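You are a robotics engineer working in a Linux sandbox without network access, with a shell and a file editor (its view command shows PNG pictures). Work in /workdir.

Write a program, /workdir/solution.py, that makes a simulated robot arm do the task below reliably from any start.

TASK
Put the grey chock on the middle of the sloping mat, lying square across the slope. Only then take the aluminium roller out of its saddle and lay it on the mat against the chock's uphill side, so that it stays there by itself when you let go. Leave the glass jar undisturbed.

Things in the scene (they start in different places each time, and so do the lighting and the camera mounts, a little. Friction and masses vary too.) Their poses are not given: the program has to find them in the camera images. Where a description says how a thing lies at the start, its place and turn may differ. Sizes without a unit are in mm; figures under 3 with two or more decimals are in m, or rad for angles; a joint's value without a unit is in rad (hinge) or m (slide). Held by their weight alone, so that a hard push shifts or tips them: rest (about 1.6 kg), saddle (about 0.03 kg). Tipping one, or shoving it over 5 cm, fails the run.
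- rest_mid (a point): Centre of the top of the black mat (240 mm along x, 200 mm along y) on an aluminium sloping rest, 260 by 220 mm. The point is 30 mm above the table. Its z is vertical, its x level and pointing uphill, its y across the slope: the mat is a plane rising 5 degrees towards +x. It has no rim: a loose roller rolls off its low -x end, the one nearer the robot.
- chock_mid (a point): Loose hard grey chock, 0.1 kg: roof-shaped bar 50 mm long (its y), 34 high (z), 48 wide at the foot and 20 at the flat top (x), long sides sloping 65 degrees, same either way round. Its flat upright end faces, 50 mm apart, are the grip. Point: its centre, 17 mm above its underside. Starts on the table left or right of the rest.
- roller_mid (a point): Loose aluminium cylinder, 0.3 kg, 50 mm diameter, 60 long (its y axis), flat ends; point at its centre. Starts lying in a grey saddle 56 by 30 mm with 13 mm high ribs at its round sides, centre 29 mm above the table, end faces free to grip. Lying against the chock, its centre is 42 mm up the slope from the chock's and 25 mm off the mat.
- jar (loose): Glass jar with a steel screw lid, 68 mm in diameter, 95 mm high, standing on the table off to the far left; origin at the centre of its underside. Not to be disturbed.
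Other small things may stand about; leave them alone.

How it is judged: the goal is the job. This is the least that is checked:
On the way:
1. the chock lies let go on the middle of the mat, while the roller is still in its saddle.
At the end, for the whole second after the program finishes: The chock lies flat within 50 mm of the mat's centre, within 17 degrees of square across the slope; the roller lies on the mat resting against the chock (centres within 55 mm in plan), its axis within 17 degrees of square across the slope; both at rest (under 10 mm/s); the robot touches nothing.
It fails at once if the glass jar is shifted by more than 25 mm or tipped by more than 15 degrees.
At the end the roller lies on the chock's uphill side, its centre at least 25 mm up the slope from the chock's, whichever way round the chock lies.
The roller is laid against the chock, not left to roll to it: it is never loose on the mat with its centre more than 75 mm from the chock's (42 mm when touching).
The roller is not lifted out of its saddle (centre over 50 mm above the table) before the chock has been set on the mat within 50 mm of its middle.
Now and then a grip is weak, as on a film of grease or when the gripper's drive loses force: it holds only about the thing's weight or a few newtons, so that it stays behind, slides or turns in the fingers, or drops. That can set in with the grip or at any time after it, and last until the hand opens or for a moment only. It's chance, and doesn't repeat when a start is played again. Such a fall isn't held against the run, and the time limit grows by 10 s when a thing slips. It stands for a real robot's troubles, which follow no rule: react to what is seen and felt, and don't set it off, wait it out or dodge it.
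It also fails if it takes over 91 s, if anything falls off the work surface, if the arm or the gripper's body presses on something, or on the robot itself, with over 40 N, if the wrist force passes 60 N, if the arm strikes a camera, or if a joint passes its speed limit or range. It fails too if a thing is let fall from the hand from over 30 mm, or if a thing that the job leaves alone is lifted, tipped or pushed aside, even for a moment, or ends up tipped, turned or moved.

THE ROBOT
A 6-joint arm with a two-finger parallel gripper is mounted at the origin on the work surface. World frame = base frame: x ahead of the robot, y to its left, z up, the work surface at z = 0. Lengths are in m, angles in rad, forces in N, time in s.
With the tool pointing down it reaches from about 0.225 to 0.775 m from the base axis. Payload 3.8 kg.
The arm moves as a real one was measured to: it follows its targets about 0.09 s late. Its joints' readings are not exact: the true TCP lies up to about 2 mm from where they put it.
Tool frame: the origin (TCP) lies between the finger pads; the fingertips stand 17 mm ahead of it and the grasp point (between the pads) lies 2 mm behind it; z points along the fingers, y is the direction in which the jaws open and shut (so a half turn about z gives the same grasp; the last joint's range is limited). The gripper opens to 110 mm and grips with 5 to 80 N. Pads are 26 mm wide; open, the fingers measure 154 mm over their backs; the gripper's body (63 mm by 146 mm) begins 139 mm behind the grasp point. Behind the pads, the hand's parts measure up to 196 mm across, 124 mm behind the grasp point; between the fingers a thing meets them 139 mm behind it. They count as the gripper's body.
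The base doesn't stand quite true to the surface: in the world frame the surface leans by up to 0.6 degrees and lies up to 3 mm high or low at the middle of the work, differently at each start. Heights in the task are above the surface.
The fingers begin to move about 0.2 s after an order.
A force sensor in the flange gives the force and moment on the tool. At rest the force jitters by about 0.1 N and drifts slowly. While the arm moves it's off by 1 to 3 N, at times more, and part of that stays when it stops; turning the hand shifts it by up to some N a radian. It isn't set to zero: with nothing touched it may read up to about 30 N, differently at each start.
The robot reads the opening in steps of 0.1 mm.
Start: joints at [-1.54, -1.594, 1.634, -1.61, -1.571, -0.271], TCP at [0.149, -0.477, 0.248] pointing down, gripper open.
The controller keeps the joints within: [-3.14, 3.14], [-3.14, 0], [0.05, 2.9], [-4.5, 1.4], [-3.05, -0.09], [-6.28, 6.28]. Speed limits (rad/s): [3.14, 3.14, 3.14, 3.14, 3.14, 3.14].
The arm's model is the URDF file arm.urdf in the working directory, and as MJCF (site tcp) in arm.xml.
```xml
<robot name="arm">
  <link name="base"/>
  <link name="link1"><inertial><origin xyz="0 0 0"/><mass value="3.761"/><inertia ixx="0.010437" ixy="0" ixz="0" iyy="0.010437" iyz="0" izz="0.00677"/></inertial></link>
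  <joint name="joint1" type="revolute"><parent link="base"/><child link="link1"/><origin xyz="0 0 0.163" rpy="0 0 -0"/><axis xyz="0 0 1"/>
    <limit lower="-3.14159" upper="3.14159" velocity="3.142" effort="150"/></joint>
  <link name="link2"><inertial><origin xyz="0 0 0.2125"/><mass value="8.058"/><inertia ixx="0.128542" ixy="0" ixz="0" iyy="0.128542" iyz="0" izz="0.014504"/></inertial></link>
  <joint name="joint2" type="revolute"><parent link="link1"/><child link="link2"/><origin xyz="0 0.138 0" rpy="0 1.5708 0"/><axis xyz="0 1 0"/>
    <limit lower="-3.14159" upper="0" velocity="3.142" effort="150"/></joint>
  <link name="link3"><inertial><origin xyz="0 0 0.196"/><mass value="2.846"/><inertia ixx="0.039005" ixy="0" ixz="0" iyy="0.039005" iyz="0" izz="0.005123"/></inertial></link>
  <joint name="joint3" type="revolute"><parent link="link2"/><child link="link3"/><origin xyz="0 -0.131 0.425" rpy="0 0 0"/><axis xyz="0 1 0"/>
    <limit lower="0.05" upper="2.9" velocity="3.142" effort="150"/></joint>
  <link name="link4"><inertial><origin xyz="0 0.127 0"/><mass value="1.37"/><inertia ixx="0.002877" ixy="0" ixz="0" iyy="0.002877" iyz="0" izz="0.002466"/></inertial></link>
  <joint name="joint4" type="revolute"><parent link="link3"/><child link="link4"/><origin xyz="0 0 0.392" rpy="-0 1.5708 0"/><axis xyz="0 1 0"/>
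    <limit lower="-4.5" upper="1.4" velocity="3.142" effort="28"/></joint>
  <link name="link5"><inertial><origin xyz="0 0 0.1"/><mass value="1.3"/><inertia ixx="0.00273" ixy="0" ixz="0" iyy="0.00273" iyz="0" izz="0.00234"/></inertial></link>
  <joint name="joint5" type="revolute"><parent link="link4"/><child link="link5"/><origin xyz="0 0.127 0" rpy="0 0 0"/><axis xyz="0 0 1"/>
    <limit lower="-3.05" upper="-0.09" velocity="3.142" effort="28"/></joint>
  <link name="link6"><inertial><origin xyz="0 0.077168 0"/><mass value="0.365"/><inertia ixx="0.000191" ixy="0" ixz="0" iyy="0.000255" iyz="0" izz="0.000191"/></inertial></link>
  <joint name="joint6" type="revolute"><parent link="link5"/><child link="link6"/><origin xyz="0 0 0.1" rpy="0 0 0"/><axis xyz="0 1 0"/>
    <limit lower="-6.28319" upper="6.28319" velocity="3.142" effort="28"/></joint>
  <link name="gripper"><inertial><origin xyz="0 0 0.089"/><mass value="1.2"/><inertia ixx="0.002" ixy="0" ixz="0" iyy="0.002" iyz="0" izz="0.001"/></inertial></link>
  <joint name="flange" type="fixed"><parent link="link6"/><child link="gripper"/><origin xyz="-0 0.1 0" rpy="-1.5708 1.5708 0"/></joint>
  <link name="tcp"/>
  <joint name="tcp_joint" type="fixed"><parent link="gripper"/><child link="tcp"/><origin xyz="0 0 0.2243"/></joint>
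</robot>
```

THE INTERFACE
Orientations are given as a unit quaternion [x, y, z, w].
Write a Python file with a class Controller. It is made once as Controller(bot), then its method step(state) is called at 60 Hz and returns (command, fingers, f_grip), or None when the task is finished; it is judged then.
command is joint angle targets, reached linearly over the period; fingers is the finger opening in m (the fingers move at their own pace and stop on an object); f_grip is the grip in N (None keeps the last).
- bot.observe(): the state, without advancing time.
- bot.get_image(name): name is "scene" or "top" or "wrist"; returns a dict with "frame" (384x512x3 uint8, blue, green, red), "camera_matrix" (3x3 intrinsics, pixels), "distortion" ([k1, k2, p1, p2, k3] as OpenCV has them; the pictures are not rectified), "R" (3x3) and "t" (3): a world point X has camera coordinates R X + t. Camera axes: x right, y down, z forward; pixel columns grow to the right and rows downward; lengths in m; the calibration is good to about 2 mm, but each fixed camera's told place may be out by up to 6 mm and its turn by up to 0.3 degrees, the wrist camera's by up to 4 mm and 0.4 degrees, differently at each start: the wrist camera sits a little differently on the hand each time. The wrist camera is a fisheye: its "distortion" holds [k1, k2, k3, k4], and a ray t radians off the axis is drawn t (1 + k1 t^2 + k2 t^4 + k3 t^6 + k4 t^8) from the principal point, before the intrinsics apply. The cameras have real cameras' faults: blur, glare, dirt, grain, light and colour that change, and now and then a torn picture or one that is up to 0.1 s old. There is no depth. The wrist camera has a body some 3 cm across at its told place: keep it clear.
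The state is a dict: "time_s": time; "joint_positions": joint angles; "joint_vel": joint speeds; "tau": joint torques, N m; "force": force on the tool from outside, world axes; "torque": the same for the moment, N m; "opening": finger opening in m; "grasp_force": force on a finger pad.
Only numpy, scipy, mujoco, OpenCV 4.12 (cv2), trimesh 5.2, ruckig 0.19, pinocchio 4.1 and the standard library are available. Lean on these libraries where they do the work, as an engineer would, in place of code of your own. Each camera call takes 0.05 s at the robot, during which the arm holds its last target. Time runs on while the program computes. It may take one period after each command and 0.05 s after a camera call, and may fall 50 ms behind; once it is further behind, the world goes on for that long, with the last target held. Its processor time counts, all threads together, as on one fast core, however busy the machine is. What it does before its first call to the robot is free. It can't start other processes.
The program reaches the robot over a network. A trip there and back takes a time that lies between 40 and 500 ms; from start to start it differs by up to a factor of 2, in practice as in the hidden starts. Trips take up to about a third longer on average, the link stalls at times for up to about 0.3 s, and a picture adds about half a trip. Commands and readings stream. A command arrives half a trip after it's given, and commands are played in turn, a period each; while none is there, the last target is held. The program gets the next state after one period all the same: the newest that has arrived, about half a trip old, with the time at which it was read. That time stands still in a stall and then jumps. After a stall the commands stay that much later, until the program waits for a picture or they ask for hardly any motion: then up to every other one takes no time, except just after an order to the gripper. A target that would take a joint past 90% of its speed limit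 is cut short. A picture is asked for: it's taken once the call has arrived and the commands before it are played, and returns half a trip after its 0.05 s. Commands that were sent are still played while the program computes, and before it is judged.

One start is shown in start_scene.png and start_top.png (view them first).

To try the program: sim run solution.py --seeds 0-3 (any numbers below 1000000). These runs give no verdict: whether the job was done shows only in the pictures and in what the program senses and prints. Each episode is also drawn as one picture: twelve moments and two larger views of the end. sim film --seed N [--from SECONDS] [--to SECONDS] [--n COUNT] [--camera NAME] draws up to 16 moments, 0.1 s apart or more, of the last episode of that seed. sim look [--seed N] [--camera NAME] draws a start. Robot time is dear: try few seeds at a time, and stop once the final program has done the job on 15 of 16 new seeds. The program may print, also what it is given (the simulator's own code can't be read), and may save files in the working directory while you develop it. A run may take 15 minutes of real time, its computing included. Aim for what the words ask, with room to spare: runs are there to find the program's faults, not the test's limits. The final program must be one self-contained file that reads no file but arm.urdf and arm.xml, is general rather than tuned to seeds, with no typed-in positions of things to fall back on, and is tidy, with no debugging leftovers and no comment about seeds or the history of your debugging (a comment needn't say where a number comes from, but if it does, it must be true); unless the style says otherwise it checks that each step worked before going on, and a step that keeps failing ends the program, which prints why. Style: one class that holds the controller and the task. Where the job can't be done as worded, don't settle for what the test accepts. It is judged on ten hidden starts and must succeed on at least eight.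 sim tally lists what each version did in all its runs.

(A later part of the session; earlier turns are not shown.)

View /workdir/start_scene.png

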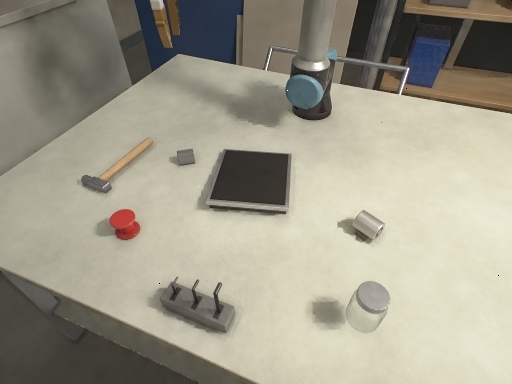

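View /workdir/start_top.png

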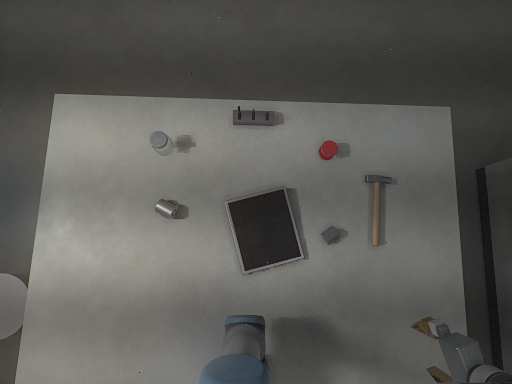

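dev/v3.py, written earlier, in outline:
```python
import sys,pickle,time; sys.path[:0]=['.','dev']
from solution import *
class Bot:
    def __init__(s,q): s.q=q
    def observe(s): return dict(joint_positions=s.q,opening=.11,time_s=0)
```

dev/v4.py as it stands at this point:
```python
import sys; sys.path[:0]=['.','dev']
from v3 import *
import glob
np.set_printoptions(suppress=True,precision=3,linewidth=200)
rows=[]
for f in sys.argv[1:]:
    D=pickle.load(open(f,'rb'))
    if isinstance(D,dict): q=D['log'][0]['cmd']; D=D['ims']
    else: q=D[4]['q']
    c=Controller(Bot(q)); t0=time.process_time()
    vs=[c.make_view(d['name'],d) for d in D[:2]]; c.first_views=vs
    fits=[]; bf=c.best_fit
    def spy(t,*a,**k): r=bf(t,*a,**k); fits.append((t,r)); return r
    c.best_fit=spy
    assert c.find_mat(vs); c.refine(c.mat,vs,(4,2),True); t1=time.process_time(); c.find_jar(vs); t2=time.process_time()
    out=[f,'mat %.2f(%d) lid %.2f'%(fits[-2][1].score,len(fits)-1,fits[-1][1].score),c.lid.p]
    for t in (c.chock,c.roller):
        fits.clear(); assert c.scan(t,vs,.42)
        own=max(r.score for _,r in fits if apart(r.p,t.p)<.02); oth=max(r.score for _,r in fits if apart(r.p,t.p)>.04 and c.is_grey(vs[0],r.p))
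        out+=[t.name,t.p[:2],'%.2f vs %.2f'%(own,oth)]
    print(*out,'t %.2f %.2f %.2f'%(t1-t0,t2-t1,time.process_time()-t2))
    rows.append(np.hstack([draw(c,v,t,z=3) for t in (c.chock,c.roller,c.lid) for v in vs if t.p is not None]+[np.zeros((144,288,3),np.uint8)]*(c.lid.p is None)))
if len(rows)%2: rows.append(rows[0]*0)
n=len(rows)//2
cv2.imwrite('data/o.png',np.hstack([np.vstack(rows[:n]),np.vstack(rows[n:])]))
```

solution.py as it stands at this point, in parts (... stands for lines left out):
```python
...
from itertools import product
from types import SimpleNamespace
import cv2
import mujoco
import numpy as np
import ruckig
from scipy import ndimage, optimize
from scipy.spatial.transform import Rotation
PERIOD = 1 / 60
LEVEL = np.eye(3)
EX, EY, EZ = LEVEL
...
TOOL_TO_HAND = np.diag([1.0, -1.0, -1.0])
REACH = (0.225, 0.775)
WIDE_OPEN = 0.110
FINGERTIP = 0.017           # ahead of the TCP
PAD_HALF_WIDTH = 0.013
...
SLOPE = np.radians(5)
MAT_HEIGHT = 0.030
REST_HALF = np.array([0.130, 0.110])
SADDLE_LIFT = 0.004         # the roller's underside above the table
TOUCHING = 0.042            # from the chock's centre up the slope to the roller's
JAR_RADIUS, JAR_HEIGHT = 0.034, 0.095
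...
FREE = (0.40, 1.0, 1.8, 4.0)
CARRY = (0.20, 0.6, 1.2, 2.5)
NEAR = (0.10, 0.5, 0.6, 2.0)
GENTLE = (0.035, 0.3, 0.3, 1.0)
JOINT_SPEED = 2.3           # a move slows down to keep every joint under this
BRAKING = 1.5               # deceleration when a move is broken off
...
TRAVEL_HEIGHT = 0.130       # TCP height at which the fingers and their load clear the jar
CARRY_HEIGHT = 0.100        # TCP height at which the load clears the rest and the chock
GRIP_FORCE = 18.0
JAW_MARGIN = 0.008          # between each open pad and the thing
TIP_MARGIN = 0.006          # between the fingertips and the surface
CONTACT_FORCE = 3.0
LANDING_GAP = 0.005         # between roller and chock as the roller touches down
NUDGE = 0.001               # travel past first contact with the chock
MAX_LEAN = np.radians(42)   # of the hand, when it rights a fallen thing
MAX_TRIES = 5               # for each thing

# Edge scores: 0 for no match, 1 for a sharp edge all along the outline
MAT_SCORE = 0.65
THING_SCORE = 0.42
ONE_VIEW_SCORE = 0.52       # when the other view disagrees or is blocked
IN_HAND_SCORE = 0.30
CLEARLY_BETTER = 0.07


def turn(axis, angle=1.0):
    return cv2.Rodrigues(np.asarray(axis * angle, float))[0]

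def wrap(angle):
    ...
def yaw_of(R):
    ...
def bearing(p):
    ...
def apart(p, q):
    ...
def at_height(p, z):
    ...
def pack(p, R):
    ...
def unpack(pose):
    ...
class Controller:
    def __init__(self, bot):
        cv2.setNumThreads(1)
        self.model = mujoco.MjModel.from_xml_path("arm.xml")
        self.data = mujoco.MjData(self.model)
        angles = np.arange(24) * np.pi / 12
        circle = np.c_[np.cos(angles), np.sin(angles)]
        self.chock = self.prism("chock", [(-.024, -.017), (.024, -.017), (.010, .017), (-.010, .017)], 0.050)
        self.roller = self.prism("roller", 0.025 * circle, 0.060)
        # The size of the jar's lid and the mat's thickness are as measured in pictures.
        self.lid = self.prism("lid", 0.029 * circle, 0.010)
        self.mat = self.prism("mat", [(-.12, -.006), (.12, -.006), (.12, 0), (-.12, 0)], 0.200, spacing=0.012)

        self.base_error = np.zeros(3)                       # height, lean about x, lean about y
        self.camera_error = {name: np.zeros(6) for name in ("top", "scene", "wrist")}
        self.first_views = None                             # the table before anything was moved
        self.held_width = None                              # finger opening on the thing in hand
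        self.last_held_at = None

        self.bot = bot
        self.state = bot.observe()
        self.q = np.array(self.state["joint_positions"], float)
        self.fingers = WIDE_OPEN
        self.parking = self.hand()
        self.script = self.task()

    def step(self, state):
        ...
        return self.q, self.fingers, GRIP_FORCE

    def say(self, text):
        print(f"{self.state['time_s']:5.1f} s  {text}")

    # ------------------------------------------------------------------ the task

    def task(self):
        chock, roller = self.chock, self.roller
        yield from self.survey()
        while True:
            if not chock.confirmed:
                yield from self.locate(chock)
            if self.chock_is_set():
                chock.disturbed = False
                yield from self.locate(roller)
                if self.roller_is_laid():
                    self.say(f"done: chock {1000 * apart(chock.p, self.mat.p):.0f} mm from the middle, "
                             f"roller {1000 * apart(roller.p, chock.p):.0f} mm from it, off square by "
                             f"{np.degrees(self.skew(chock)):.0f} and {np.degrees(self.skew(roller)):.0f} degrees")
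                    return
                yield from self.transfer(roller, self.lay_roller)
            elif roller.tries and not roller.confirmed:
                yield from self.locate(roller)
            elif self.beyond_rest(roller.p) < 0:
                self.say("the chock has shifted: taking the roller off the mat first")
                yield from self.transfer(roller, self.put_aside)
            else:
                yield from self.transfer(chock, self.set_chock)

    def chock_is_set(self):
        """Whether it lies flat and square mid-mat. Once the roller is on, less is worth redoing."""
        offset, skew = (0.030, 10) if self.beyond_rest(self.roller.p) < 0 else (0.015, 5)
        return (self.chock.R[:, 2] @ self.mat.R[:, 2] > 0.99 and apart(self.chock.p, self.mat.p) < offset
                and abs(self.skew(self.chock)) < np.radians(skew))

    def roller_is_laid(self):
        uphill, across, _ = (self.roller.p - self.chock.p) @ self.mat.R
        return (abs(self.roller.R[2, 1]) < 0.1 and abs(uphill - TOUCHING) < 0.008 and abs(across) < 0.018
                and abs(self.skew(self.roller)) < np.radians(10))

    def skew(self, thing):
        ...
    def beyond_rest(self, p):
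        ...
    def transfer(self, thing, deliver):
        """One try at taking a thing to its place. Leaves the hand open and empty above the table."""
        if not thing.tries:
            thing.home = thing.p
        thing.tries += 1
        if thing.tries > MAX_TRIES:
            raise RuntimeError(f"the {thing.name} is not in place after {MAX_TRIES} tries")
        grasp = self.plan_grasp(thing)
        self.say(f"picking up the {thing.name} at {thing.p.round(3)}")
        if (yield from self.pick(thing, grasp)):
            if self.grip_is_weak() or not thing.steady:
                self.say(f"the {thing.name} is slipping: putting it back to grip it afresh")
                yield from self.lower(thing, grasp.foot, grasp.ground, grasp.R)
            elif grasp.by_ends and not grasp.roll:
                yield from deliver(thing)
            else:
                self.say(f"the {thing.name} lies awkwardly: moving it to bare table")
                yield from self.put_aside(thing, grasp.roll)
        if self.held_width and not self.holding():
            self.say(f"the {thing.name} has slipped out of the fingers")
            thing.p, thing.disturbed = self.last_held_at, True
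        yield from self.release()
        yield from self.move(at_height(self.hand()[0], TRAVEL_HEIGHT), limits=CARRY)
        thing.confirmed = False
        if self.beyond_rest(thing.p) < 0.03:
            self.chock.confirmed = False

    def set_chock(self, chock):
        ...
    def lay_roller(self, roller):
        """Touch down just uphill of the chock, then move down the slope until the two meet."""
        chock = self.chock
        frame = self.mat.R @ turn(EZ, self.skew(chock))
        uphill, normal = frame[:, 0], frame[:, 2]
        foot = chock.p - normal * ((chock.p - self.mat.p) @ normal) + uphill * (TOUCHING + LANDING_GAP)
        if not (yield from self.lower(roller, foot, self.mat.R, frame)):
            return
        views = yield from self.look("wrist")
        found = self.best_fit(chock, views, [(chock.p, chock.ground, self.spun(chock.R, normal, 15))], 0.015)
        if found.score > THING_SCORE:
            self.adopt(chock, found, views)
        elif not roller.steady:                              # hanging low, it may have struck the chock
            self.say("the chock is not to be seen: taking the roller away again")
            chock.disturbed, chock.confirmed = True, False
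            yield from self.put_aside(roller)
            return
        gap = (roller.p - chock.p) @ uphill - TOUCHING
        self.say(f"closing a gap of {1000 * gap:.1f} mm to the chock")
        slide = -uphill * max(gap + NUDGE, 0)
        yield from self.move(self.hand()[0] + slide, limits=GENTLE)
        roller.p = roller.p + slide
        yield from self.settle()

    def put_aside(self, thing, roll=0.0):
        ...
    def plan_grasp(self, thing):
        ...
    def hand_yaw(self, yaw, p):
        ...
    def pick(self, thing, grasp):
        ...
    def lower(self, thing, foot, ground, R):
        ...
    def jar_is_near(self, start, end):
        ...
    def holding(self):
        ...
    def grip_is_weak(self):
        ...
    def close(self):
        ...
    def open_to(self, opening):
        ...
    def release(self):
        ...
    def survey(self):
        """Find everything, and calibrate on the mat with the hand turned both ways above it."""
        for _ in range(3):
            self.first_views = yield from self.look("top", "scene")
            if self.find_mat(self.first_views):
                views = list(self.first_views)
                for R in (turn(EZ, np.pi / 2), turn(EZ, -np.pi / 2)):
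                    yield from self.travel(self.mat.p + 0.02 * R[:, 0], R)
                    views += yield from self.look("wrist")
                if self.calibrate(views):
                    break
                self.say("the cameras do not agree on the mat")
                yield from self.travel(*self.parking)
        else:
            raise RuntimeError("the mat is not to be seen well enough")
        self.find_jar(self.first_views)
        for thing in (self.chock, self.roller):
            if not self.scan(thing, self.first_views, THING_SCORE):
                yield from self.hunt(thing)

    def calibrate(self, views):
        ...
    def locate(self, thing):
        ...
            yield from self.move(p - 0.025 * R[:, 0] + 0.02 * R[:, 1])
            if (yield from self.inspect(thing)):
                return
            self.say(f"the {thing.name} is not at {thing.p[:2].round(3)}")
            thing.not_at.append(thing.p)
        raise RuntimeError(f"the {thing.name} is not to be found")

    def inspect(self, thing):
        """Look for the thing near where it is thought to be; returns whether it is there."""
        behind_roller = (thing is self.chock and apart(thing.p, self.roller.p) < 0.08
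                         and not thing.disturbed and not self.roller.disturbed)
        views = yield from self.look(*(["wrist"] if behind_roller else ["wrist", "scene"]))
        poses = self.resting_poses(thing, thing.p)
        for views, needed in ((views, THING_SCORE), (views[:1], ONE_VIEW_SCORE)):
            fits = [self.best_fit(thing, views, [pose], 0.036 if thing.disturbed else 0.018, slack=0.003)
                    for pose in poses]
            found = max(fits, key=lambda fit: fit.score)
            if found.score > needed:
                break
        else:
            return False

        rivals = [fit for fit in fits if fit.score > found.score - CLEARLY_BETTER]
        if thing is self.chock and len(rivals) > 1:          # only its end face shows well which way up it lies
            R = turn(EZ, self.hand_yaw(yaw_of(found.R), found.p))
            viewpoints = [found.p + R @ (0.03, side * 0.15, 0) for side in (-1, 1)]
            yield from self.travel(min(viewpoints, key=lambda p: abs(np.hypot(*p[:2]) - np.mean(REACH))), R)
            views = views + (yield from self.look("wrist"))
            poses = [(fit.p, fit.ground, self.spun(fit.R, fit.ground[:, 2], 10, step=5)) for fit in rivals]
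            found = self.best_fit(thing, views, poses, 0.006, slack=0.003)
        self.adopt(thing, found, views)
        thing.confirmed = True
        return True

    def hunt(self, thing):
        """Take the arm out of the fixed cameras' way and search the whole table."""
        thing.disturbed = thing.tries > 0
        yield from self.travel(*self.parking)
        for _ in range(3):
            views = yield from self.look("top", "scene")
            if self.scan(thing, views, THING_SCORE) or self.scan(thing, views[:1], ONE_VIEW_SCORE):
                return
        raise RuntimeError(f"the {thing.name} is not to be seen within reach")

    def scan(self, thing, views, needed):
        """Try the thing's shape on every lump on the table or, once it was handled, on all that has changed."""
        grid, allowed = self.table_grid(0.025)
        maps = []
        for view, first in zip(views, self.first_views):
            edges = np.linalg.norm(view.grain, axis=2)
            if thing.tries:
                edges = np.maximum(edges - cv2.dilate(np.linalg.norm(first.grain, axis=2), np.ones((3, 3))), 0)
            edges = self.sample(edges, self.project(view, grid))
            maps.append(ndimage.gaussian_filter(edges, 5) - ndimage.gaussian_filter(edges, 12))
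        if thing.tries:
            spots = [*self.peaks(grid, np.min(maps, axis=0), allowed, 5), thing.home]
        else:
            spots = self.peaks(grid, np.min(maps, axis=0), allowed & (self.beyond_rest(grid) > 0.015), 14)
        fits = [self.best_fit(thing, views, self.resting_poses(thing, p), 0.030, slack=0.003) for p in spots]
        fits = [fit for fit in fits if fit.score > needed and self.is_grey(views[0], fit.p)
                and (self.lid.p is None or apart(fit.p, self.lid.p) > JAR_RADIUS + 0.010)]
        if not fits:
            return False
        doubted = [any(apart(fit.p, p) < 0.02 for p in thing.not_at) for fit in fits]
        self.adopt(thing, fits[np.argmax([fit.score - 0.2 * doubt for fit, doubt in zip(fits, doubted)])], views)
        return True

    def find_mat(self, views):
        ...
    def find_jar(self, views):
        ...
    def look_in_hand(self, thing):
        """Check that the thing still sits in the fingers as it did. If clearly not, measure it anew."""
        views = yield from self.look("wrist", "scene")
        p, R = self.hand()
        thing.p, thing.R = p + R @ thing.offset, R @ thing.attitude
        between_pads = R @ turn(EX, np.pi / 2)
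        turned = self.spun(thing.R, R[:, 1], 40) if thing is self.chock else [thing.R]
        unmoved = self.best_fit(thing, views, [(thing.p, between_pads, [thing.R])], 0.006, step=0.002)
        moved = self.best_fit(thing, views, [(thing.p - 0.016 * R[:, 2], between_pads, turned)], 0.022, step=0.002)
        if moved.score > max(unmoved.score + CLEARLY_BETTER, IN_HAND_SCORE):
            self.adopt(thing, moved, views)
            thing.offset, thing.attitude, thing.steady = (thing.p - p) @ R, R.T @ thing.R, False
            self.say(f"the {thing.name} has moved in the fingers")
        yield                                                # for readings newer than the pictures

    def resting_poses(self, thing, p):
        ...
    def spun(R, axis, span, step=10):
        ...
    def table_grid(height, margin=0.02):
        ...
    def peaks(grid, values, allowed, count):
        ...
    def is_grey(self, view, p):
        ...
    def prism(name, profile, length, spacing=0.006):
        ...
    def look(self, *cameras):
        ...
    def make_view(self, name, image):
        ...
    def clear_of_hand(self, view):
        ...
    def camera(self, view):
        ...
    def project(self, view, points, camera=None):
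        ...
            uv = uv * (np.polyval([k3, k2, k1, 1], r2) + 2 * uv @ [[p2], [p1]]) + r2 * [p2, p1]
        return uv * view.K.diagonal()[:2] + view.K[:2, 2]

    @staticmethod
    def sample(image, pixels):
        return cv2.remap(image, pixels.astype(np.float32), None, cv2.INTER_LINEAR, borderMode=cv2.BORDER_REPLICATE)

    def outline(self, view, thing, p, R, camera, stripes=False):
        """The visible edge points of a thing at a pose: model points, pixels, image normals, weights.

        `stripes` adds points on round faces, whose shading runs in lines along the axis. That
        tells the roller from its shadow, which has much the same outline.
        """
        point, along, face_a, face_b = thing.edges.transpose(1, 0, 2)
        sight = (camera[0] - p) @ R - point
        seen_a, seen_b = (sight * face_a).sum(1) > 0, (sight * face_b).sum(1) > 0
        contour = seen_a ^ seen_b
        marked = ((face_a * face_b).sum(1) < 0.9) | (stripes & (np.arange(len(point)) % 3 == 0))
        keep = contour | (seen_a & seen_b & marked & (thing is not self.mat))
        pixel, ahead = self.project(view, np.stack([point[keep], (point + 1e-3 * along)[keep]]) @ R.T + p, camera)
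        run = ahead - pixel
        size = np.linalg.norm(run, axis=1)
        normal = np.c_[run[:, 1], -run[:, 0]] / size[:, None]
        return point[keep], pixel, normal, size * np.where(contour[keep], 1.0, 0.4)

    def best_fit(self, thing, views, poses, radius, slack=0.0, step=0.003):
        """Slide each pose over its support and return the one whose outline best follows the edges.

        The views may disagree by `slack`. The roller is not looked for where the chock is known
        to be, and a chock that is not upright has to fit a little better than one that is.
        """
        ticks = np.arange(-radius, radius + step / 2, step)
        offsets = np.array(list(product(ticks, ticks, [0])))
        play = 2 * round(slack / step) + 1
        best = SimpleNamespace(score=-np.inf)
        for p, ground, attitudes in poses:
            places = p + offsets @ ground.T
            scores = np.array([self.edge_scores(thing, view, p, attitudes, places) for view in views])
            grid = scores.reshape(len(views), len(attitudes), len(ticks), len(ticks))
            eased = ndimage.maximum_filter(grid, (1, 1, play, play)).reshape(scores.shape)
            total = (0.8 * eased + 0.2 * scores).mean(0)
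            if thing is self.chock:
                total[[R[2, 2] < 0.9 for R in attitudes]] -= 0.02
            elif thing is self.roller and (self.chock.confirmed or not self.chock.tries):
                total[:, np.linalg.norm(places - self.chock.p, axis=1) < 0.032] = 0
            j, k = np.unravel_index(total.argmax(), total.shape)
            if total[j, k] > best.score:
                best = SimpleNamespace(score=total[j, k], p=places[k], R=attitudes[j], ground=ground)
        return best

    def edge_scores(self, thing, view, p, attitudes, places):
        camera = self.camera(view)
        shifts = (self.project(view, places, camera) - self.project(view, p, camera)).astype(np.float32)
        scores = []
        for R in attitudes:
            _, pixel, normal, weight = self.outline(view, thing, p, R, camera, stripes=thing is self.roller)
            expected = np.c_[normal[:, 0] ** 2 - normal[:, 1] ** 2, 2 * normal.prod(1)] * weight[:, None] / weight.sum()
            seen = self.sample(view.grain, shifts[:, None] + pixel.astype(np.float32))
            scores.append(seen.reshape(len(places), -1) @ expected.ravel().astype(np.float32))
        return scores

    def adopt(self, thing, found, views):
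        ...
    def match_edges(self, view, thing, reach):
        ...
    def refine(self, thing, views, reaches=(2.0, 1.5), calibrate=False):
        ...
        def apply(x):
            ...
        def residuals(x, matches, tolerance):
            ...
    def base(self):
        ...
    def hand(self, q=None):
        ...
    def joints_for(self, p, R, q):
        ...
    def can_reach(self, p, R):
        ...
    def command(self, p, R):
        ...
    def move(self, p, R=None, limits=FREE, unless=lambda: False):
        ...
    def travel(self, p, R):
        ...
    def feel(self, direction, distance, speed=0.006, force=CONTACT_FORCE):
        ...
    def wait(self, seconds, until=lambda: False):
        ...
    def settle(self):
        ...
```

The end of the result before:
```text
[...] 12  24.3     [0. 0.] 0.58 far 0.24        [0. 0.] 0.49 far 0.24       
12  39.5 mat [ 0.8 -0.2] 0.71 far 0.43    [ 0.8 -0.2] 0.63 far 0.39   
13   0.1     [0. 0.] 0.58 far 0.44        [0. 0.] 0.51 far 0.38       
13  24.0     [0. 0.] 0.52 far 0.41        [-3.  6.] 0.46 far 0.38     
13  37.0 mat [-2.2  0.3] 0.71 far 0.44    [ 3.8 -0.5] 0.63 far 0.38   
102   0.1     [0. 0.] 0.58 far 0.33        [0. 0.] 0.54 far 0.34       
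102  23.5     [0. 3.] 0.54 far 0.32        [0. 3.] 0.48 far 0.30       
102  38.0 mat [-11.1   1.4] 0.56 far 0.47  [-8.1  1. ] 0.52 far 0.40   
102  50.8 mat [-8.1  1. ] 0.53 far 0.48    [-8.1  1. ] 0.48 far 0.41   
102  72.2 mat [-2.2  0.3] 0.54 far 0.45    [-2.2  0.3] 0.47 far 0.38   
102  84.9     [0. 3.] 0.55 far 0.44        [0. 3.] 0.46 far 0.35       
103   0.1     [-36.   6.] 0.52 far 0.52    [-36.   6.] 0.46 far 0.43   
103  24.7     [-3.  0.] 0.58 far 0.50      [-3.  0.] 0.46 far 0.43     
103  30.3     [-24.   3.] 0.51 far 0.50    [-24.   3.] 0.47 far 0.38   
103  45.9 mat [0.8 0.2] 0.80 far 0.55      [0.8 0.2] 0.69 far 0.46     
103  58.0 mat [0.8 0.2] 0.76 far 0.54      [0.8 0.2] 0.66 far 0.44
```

```bash
cd /workdir; cat > dev/rol2.py <<'E'
import sys,pickle; sys.path[:0]=['.','dev']
from v3 import *
np.set_printoptions(suppress=True,precision=1,linewidth=200)
rows=[]; M={}
for s in sys.argv[1:]:
    D=pickle.load(open(f'data/r{s}.pkl','rb')); c=Controller(Bot(D['log'][0]['cmd'])); c.chock.tries=1
    def V(i):
        d=D['ims'][i]; c.q=d['q']; c.state=dict(opening=d['opening']); return c.make_view(d['name'],d)
    vs=[V(i) for i in range(4)]; c.find_mat(vs[:2]); c.calibrate(vs)
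    t=c.roller; ol=c.outline
    _,idx,p,R,sc=[f for f in D['fits'] if f[0]=='roller'][1]
    if s=='103': p=np.array([.596,.351,.029]); R=turn(EZ,-.1)
    if p[2]>.04 or D['ims'][idx[0]]['name']!='wrist': continue
    side=vs[2] if p[1]<c.mat.p[1] else vs[3]; near=[V(i) for i in idx]
    out=[]
    for nm,views in (('ts',vs[:2]),('ts+',vs[:2]+[side]),('ws',near),('ws+t+',near+[vs[0],side])):
        for st in (False,True):
            c.outline=(lambda *a,**k: ol(*a,**k)) if st else (lambda *a,**k: ol(*a))
            at=c.spun(R,EZ,30)
            f=c.best_fit(t,views,[(p,LEVEL,at)],.006,slack=.003)
            far=max(c.best_fit(t,views,[(p+turn(EZ,yaw_of(R))@[sg*.033,0,0],LEVEL,at)],.018,slack=.003).score for sg in(-1,1))
            out.append('%.2f/%.2f'%(f.score,far)); M.setdefault((nm,st),[]).append(far/f.score)
    print('%4s'%s,*out)
    t.p,t.R=p,R; rows.append(draw(c,side,t,z=4))
for k,v in M.items(): print(k,'%.2f %.2f'%(np.mean(v),max(v)))
while len(rows)%7: rows.append(rows[0]*0)
cv2.imwrite('data/o.png',np.vstack([np.hstack(rows[i:i+7]) for i in range(0,len(rows),7)]))
E
OMP_NUM_THREADS=1 python dev/rol2.py 0 1 2 3 5 7 8 9 10 11 12 13 102 103
```

View /workdir/data/o.png

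```text
   0 0.58/0.45 0.54/0.42 0.56/0.37 0.50/0.35 0.56/0.41 0.48/0.35 0.56/0.34 0.49/0.32
   1 0.69/0.39 0.56/0.35 0.66/0.32 0.53/0.28 0.62/0.32 0.51/0.26 0.62/0.33 0.50/0.29
   2 0.65/0.44 0.57/0.40 0.62/0.35 0.54/0.32 0.64/0.39 0.54/0.34 0.61/0.33 0.52/0.32
   3 0.70/0.47 0.61/0.44 0.68/0.48 0.59/0.41 0.61/0.40 0.50/0.36 0.61/0.42 0.53/0.37
   5 0.64/0.48 0.57/0.42 0.65/0.45 0.58/0.41 0.67/0.38 0.59/0.37 0.62/0.39 0.56/0.38
   7 0.59/0.44 0.55/0.42 0.55/0.45 0.50/0.42 0.55/0.42 0.51/0.38 0.53/0.40 0.49/0.37
   8 0.60/0.40 0.54/0.38 0.58/0.41 0.51/0.38 0.57/0.37 0.51/0.35 0.55/0.42 0.49/0.39
   9 0.59/0.41 0.53/0.39 0.59/0.41 0.53/0.39 0.61/0.33 0.51/0.31 0.58/0.33 0.50/0.32
  10 0.61/0.45 0.56/0.41 0.59/0.36 0.53/0.35 0.55/0.41 0.50/0.37 0.56/0.32 0.49/0.33
  11 0.50/0.29 0.43/0.28 0.53/0.33 0.45/0.29 0.60/0.37 0.51/0.34 0.55/0.31 0.46/0.29
  12 0.57/0.31 0.50/0.31 0.55/0.32 0.50/0.31 0.61/0.27 0.50/0.26 0.56/0.30 0.49/0.29
  13 0.60/0.51 0.52/0.45 0.59/0.49 0.52/0.44 0.54/0.45 0.47/0.40 0.54/0.47 0.48/0.42
 102 0.60/0.35 0.55/0.34 0.59/0.34 0.54/0.34 0.59/0.33 0.51/0.32 0.57/0.32 0.51/0.32
 103 0.53/0.53 0.47/0.43 0.59/0.41 0.51/0.33 0.48/0.57 0.44/0.44 0.51/0.42 0.46/0.34
('ts', False) 0.70 0.99
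('ts', True) 0.73 0.91
('ts+', False) 0.66 0.83
('ts+', True) 0.68 0.84
('ws', False) 0.67 1.18
('ws', True) 0.69 1.01
('ws+t+', False) 0.65 0.87
('ws+t+', True) 0.68 0.87
```

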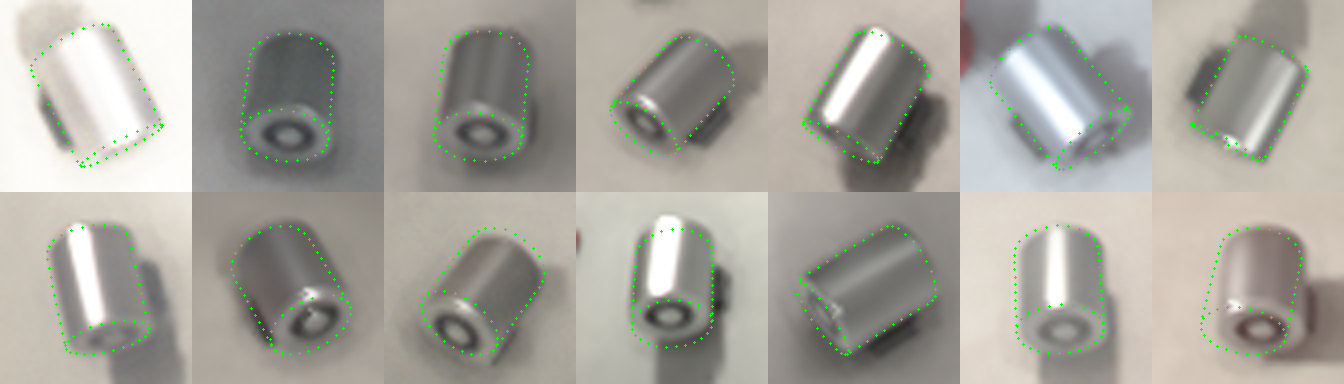

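```bash
cd /workdir; python - <<'E'
s=open('solution.py').read()
def rep(a,b):
    global s
    assert s.count(a)==1,(s.count(a),a)
    s=s.replace(a,b)
a=s.index("    def outline(self"); b=s.index("        pixel, ahead = ")
s=s[:a]+'''    def outline(self, view, thing, p, R, camera):
        """The visible edge points of a thing at a pose: model points, pixels, image normals, weights."""
        point, along, face_a, face_b = thing.edges.transpose(1, 0, 2)
        sight = (camera[0] - p) @ R - point
        seen_a, seen_b = (sight * face_a).sum(1) > 0, (sight * face_b).sum(1) > 0
        contour = seen_a ^ seen_b
        crease = seen_a & seen_b & ((face_a * face_b).sum(1) < 0.9) & (thing is not self.mat)
        keep = contour | crease
'''+s[b:]
rep(", stripes=thing is self.roller","")

a=s.index("    def task(self"); b=s.index("    def chock_is_set")
s=s[:a]+'''    def task(self):
        """Look and act in turn. A roller that stays put on the slope shows that the chock has too."""
        chock, roller = self.chock, self.roller
        yield from self.survey()
        while not (roller.confirmed and self.roller_is_laid() and self.chock_is_set()):
            if roller.tries and not roller.confirmed:
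                yield from self.locate(roller)
            elif not chock.confirmed:
                yield from self.locate(chock)
            elif self.chock_is_set():
                chock.disturbed = False
                if not roller.confirmed:
                    yield from self.locate(roller)
                yield from self.transfer(roller, self.lay_roller)
            elif self.beyond_rest(roller.p) < 0:
                self.say("the chock has shifted: taking the roller off the mat first")
                yield from self.transfer(roller, self.put_aside)
            else:
                yield from self.transfer(chock, self.set_chock)
        self.say(f"done: chock {1000 * apart(chock.p, self.mat.p):.0f} mm from the middle, "
                 f"roller {1000 * apart(roller.p, chock.p):.0f} mm from it, off square by "
                 f"{abs(np.degrees(self.skew(chock))):.0f} and {abs(np.degrees(self.skew(roller))):.0f} degrees")

'''+s[b:]
rep("abs(uphill - TOUCHING) < 0.008","abs(uphill - TOUCHING) < 0.010")
a=s.index('        views = yield from self.look("wrist")\n        found = self.best_fit(chock'); b=s.index("        gap = (roller.p")
s=s[:a]+'''        if not roller.steady:                                # hanging low, it may have struck the chock
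            views = yield from self.look("wrist")
            poses = [(chock.p, chock.ground, self.spun(chock.R, normal, 10))]
            unmoved, moved = (self.best_fit(chock, views, poses, radius) for radius in (0.003, 0.030))
            if unmoved.score < max(moved.score - 2 * CLEARLY_BETTER, PARTLY_HIDDEN_SCORE):
                self.say("the chock is not where it was: taking the roller away again")
                chock.disturbed, chock.confirmed = True, False
                yield from self.put_aside(roller)
                return
'''+s[b:]
s=s.replace("IN_HAND_SCORE","PARTLY_HIDDEN_SCORE")
rep("""        self.say(f"closing a gap of {1000 * gap:.1f} mm to the chock")
        slide = -uphill * max(gap + NUDGE, 0)
""","""        slide = -uphill * (LANDING_GAP + NUDGE)
""")
rep("        gap = (roller.p - chock.p) @ uphill - TOUCHING\n","")
rep("NUDGE = 0.001               #","NUDGE = 0.0015              #")
rep("""            elif thing is self.roller and (self.chock.confirmed or not self.chock.tries):
                total[:, np.linalg.norm(places - self.chock.p, axis=1) < 0.032] = 0""","""            elif thing is self.roller:
                total[:, np.linalg.norm(places - self.chock.p, axis=1) < 0.028] = 0""")
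rep("""The roller is not looked for where the chock is known
        to be, and""","""The roller is not looked for where the chock was last
        seen, and""")

# earlier pictures of untouched things
rep("        self.held_width = None                              # finger","        self.side_views = []                                # the same from the wrist, above the mat\n        self.held_width = None                              # finger")
rep("""                views = list(self.first_views)
""","""                self.side_views = []
""")
rep("""                    views += yield from self.look("wrist")
                if self.calibrate(views):""","""                    self.side_views += yield from self.look("wrist")
                if self.calibrate(self.first_views + self.side_views):""")
a=s.index("    def inspect(self"); b=s.index("    def hunt(")
s=s[:a]+'''    def inspect(self, thing):
        """Look for the thing near where it is thought to be; returns whether it is there.

        From above, the roller's shadow passes for the roller and the chock looks much the same on
        its side, so a thing that has fallen is also looked at from one end.
        """
        behind_roller = (thing is self.chock and self.roller.confirmed and not thing.disturbed
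                         and apart(thing.p, self.roller.p) < 0.08)
        views = yield from self.look(*(["wrist"] if behind_roller else ["wrist", "scene"]))
        poses, radius = self.resting_poses(thing, thing.p), 0.036 if thing.disturbed else 0.018
        for views, needed in ((views, THING_SCORE), (views[:1], ONE_VIEW_SCORE)):
            fits = [self.best_fit(thing, views + self.still_valid(thing, thing.p), [pose], radius, slack=0.003)
                    for pose in poses]
            found = max(fits, key=lambda fit: fit.score)
            if found.score > needed:
                break
        else:
            return False

        rivals = [fit for fit in fits if fit.score > found.score - CLEARLY_BETTER]
        if thing.disturbed and (len(rivals) > 1 or thing is self.roller):
            R = turn(EZ, self.hand_yaw(yaw_of(found.R), found.p))
            viewpoints = [found.p + R @ (0.03, side * 0.15, 0) for side in (-1, 1)]
            yield from self.travel(min(viewpoints, key=lambda p: abs(np.hypot(*p[:2]) - np.mean(REACH))), R)
            views = views + (yield from self.look("wrist"))
            poses = [(fit.p, fit.ground, self.spun(fit.R, fit.ground[:, 2], 20, step=5)) for fit in rivals]
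            found = self.best_fit(thing, views, poses, radius, slack=0.003)
        self.adopt(thing, found, views)
        thing.confirmed = True
        return True

    def still_valid(self, thing, p):
        """The survey's wrist pictures that show the spot, as long as the thing is untouched."""
        return [view for view in self.side_views
                if not thing.tries and self.sample(view.clear, self.project(view, thing.corners + p)[None]).all()]

'''+s[b:]
rep("""        fits = [self.best_fit(thing, views, self.resting_poses(thing, p), 0.030, slack=0.003) for p in spots]
""","""        fits = [self.best_fit(thing, views + self.still_valid(thing, p), self.resting_poses(thing, p),
                              0.040, slack=0.004, step=0.004) for p in spots]
""")
# time
rep("""MAX_TRIES = 5               # for each thing
""","""MAX_TRIES = 5               # for each thing
TIME_LIMIT = 91.0
SLIP_ALLOWANCE = 10.0       # added to the time limit when a thing slips
TRY_TIME = 12.0             # the least that one pick and place takes
""")
rep("""tries")
        grasp =""","""tries")
        if self.state["time_s"] > self.deadline - TRY_TIME:
            raise RuntimeError(f"the {thing.name} is not in place and there is no time for another try")
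        grasp =""")
rep("""            thing.p, thing.disturbed = self.last_held_at, True
""","""            thing.p, thing.disturbed, thing.steady = self.last_held_at, True, False
        if self.held_width and not thing.steady:
            self.deadline += SLIP_ALLOWANCE
""")
rep("        self.last_held_at = None\n","        self.last_held_at = None\n        self.deadline = TIME_LIMIT\n")
open('solution.py','w').write(s)
E
cat > dev/v6.py <<'E'
import sys,pickle; sys.path[:0]=['.','dev']
from v3 import *
np.set_printoptions(suppress=True,precision=1,linewidth=200)
for s in sys.argv[1:]:
    D=pickle.load(open(f'data/r{s}.pkl','rb')); c=Controller(Bot(D['log'][0]['cmd']))
    def V(i):
        d=D['ims'][i]; c.q=d['q']; c.state=dict(opening=d['opening']); return c.make_view(d['name'],d)
    vs=[V(i) for i in range(4)]; c.first_views=vs[:2]; c.side_views=vs[2:]; c.find_mat(vs[:2]); assert c.calibrate(vs); c.find_jar(vs[:2])
    fits=[]; bf=c.best_fit
    def spy(t,*a,**k): r=bf(t,*a,**k); fits.append(r); return r
    c.best_fit=spy; out=[]; t0=time.process_time()
    for t in (c.chock,c.roller):
        fits.clear(); assert c.scan(t,vs[:2],.42); ref=[f for f in D['fits'] if f[0]==t.name][:2][-1][2]
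        own=max(r.score for r in fits if apart(r.p,t.p)<.015); oth=max(r.score for r in fits if apart(r.p,t.p)>.025 and c.is_grey(vs[0],r.p))
        out+=[t.name,(t.p-ref)[:2]*1e3,'%.2f vs %.2f n%d'%(own,oth,len(c.still_valid(t,t.p)))]
    print(s,*out,'%.2f'%(time.process_time()-t0))
E
OMP_NUM_THREADS=1 python dev/v6.py 0 1 2 3 4 5 6 7 8 9 10 11 12 13 102 103
sed -i 's/c.refine(c.mat,vs,(4,2),True)/c.calibrate(vs)/' dev/v4.py; OMP_NUM_THREADS=1 python dev/v4.py data/h*.pkl | cut -c6-
```

View /workdir/data/o.png

```text
0 chock [-0.3  0.4] 0.67 vs 0.34 n1 roller [ 0.6 -0.2] 0.52 vs 0.33 n1 2.32
1 chock [-2.5  0.1] 0.70 vs 0.30 n1 roller [0.3 0.8] 0.60 vs 0.33 n1 1.66
2 chock [-0.9  0.3] 0.64 vs 0.39 n1 roller [-0.7 -2.4] 0.60 vs 0.35 n1 1.70
3 chock [ 0.8 -0.2] 0.62 vs 0.38 n1 roller [1.3 0.7] 0.67 vs 0.34 n1 1.62
4 chock [ 0.6 -0.2] 0.69 vs 0.35 n1 roller [ 1.1 -1.1] 0.59 vs 0.36 n1 1.92
5 chock [-0.9  0.6] 0.70 vs 0.40 n1 roller [-0.3 -0.2] 0.59 vs 0.33 n1 2.86
6 chock [0.7 0.3] 0.68 vs 0.36 n1 roller [-1.   1.3] 0.63 vs 0.42 n1 2.21
7 chock [-1.1  0.6] 0.74 vs 0.43 n1 roller [0.9 1.5] 0.52 vs 0.39 n1 1.57
8 chock [-0.1 -0.3] 0.68 vs 0.34 n1 roller [ 0.7 -0.2] 0.56 vs 0.37 n1 1.68
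9 chock [-0.7 -1.8] 0.59 vs 0.33 n1 roller [ 4.4 -1.4] 0.56 vs 0.33 n1 1.53
10 chock [-1.1  0.5] 0.66 vs 0.35 n1 roller [1.8 0.3] 0.59 vs 0.34 n1 1.64
11 chock [-0.5 -7.3] 0.69 vs 0.31 n1 roller [-0.9 -6.3] 0.49 vs 0.32 n1 1.52
12 chock [-0.  -0.5] 0.76 vs 0.36 n1 roller [-0.8 -0.7] 0.54 vs 0.35 n1 1.53
13 chock [ 0.3 -0.8] 0.77 vs 0.36 n1 roller [-0.   0.3] 0.57 vs 0.36 n1 1.54
102 chock [-0.8  0.4] 0.67 vs 0.34 n1 roller [0.8 2.8] 0.55 vs 0.51 n1 1.53
103 chock [0.7 0.4] 0.77 vs 0.40 n1 roller [-35.9   0.6] 0.52 vs 0.39 n1 1.55
h03336.pkl mat 0.97(3) lid 0.69 [0.662 0.308 0.09 ] chock [0.524 0.196] 0.73 vs 0.41 roller [ 0.516 -0.231] 0.53 vs 0.36 t 0.44 0.26 1.10
h04198.pkl mat 0.89(3) lid 0.58 [0.734 0.344 0.09 ] chock [ 0.593 -0.289] 0.72 vs 0.40 roller [0.463 0.346] 0.52 vs 0.38 t 0.48 0.24 1.10
h04786.pkl mat 0.96(3) lid 0.51 [0.73  0.356 0.09 ] chock [0.658 0.233] 0.67 vs 0.39 roller [ 0.533 -0.296] 0.62 vs 0.35 t 0.41 0.22 1.05
h04865.pkl mat 0.97(4) lid 0.64 [0.702 0.32  0.09 ] chock [ 0.497 -0.272] 0.71 vs 0.43 roller [0.56  0.272] 0.61 vs 0.49 t 0.57 0.23 1.15
h05000.pkl mat 0.98(3) lid 0.61 [0.726 0.316 0.09 ] chock [ 0.626 -0.274] 0.69 vs 0.40 roller [0.559 0.366] 0.60 vs 0.44 t 0.40 0.22 1.10
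h06537.pkl mat 0.96(3) lid 0.71 [0.702 0.288 0.09 ] chock [ 0.417 -0.271] 0.71 vs 0.41 roller [0.582 0.216] 0.56 vs 0.34 t 0.43 0.24 1.11
h07077.pkl mat 0.96(3) lid 0.62 [0.726 0.276 0.09 ] chock [ 0.549 -0.366] 0.65 vs 0.40 roller [0.484 0.315] 0.51 vs 0.37 t 0.42 0.23 1.14
h07751.pkl mat 0.97(3) lid 0.45 [0.722 0.344 0.09 ] chock [0.57  0.364] 0.67 vs 0.40 roller [ 0.601 -0.208] 0.53 vs 0.35 t 0.42 0.24 1.09
h07835.pkl mat 0.97(3) lid 0.63 [0.754 0.296 0.09 ] chock [0.602 0.242] 0.59 vs 0.39 roller [ 0.453 -0.278] 0.65 vs 0.36 t 0.43 0.24 1.11
h07863.pkl mat 0.95(3) lid 0.70 [0.746 0.232 0.09 ] chock [0.423 0.355] 0.57 vs 0.40 roller [ 0.733 -0.298] 0.54 vs 0.47 t 0.43 0.23 1.13
h09150.pkl mat 0.98(3) lid 0.51 [0.778 0.308 0.09 ] chock [ 0.462 -0.256] 0.58 vs 0.45 roller [0.522 0.36 ] 0.57 vs 0.50 t 0.42 0.24 1.13
h10706.pkl mat 0.95(3) lid 0.79 [0.782 0.312 0.09 ] chock [0.436 0.229] 0.69 vs 0.35 roller [ 0.461 -0.301] 0.51 vs 0.43 t 0.42 0.24 1.15
h11122.pkl mat 0.97(3) lid 0.71 [0.722 0.26  0.09 ] chock [ 0.557 -0.348] 0.70 vs 0.39 roller [0.58  0.265] 0.63 vs 0.41 t 0.40 0.24 1.08
h14384.pkl mat 0.95(3) lid 0.73 [0.746 0.296 0.09 ] chock [ 0.443 -0.374] 0.72 vs 0.43 roller [0.527 0.349] 0.58 vs 0.42 t 0.52 0.24 1.12
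h14547.pkl mat 0.97(3) lid 0.65 [0.73  0.296 0.09 ] chock [0.475 0.22 ] 0.60 vs 0.41 roller [ 0.734 -0.324] 0.57 vs 0.49 t 0.42 0.24 1.14
h15017.pkl mat 0.97(3) lid 0.60 [0.738 0.284 0.09 ] chock [ 0.557 -0.176] 0.73 vs 0.40 roller [0.615 0.26 ] 0.51 vs 0.33 t 0.43 0.26 1.06
h15417.pkl mat 0.95(3) lid 0.68 [0.758 0.308 0.09 ] chock [ 0.554 -0.298] 0.74 vs 0.40 roller [0.594 0.388] 0.58 vs 0.35 t 0.47 0.23 1.09
h21382.pkl mat 0.95(3) lid 0.70 [0.71  0.316 0.09 ] chock [ 0.476 -0.281] 0.60 vs 0.36 roller [0.405 0.317] 0.59 vs 0.37 t 0.42 0.24 1.11
h22090.pkl mat 0.98(3) lid 0.58 [0.734 0.252 0.09 ] chock [ 0.582 -0.338] 0.69 vs 0.36 roller [0.406 0.353] 0.54 vs 0.37 t 0.40 0.24 1.08
h25023.pkl mat 0.96(3) lid 0.80 [0.73  0.272 0.09 ] chock [0.528 0.184] 0.69 vs 0.36 roller [ 0.555 -0.279] 0.61 vs 0.38 t 0.39 0.24 1.10
h25907.pkl mat 0.95(3) lid 0.73 [0.73  0.252 0.09 ] chock [0.479 0.25 ] 0.61 vs 0.37 roller [ 0.467 -0.296] 0.57 vs 0.35 t 0.42 0.24 1.10
h28610.pkl mat 0.97(3) lid 0.50 [0.694 0.26  0.09 ] chock [0.571 0.308] 0.53 vs 0.38 roller [ 0.599 -0.272] 0.48 vs 0.40 t 0.41 0.22 1.05
h33949.pkl mat 0.97(3) lid 0.59 [0.722 0.256 0.09 ] chock [0.618 0.28 ] 0.53 vs 0.41 roller [ 0.465 -0.227] 0.52 vs 0.45 t 0.40 0.22 1.06
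h35139.pkl mat 0.96(3) lid 0.67 [0.682 0.3   0.09 ] chock [0.467 0.233] 0.67 vs 0.44 roller [ 0.452 -0.336] 0.50 vs 0.34 t 0.40 0.23 1.09
```

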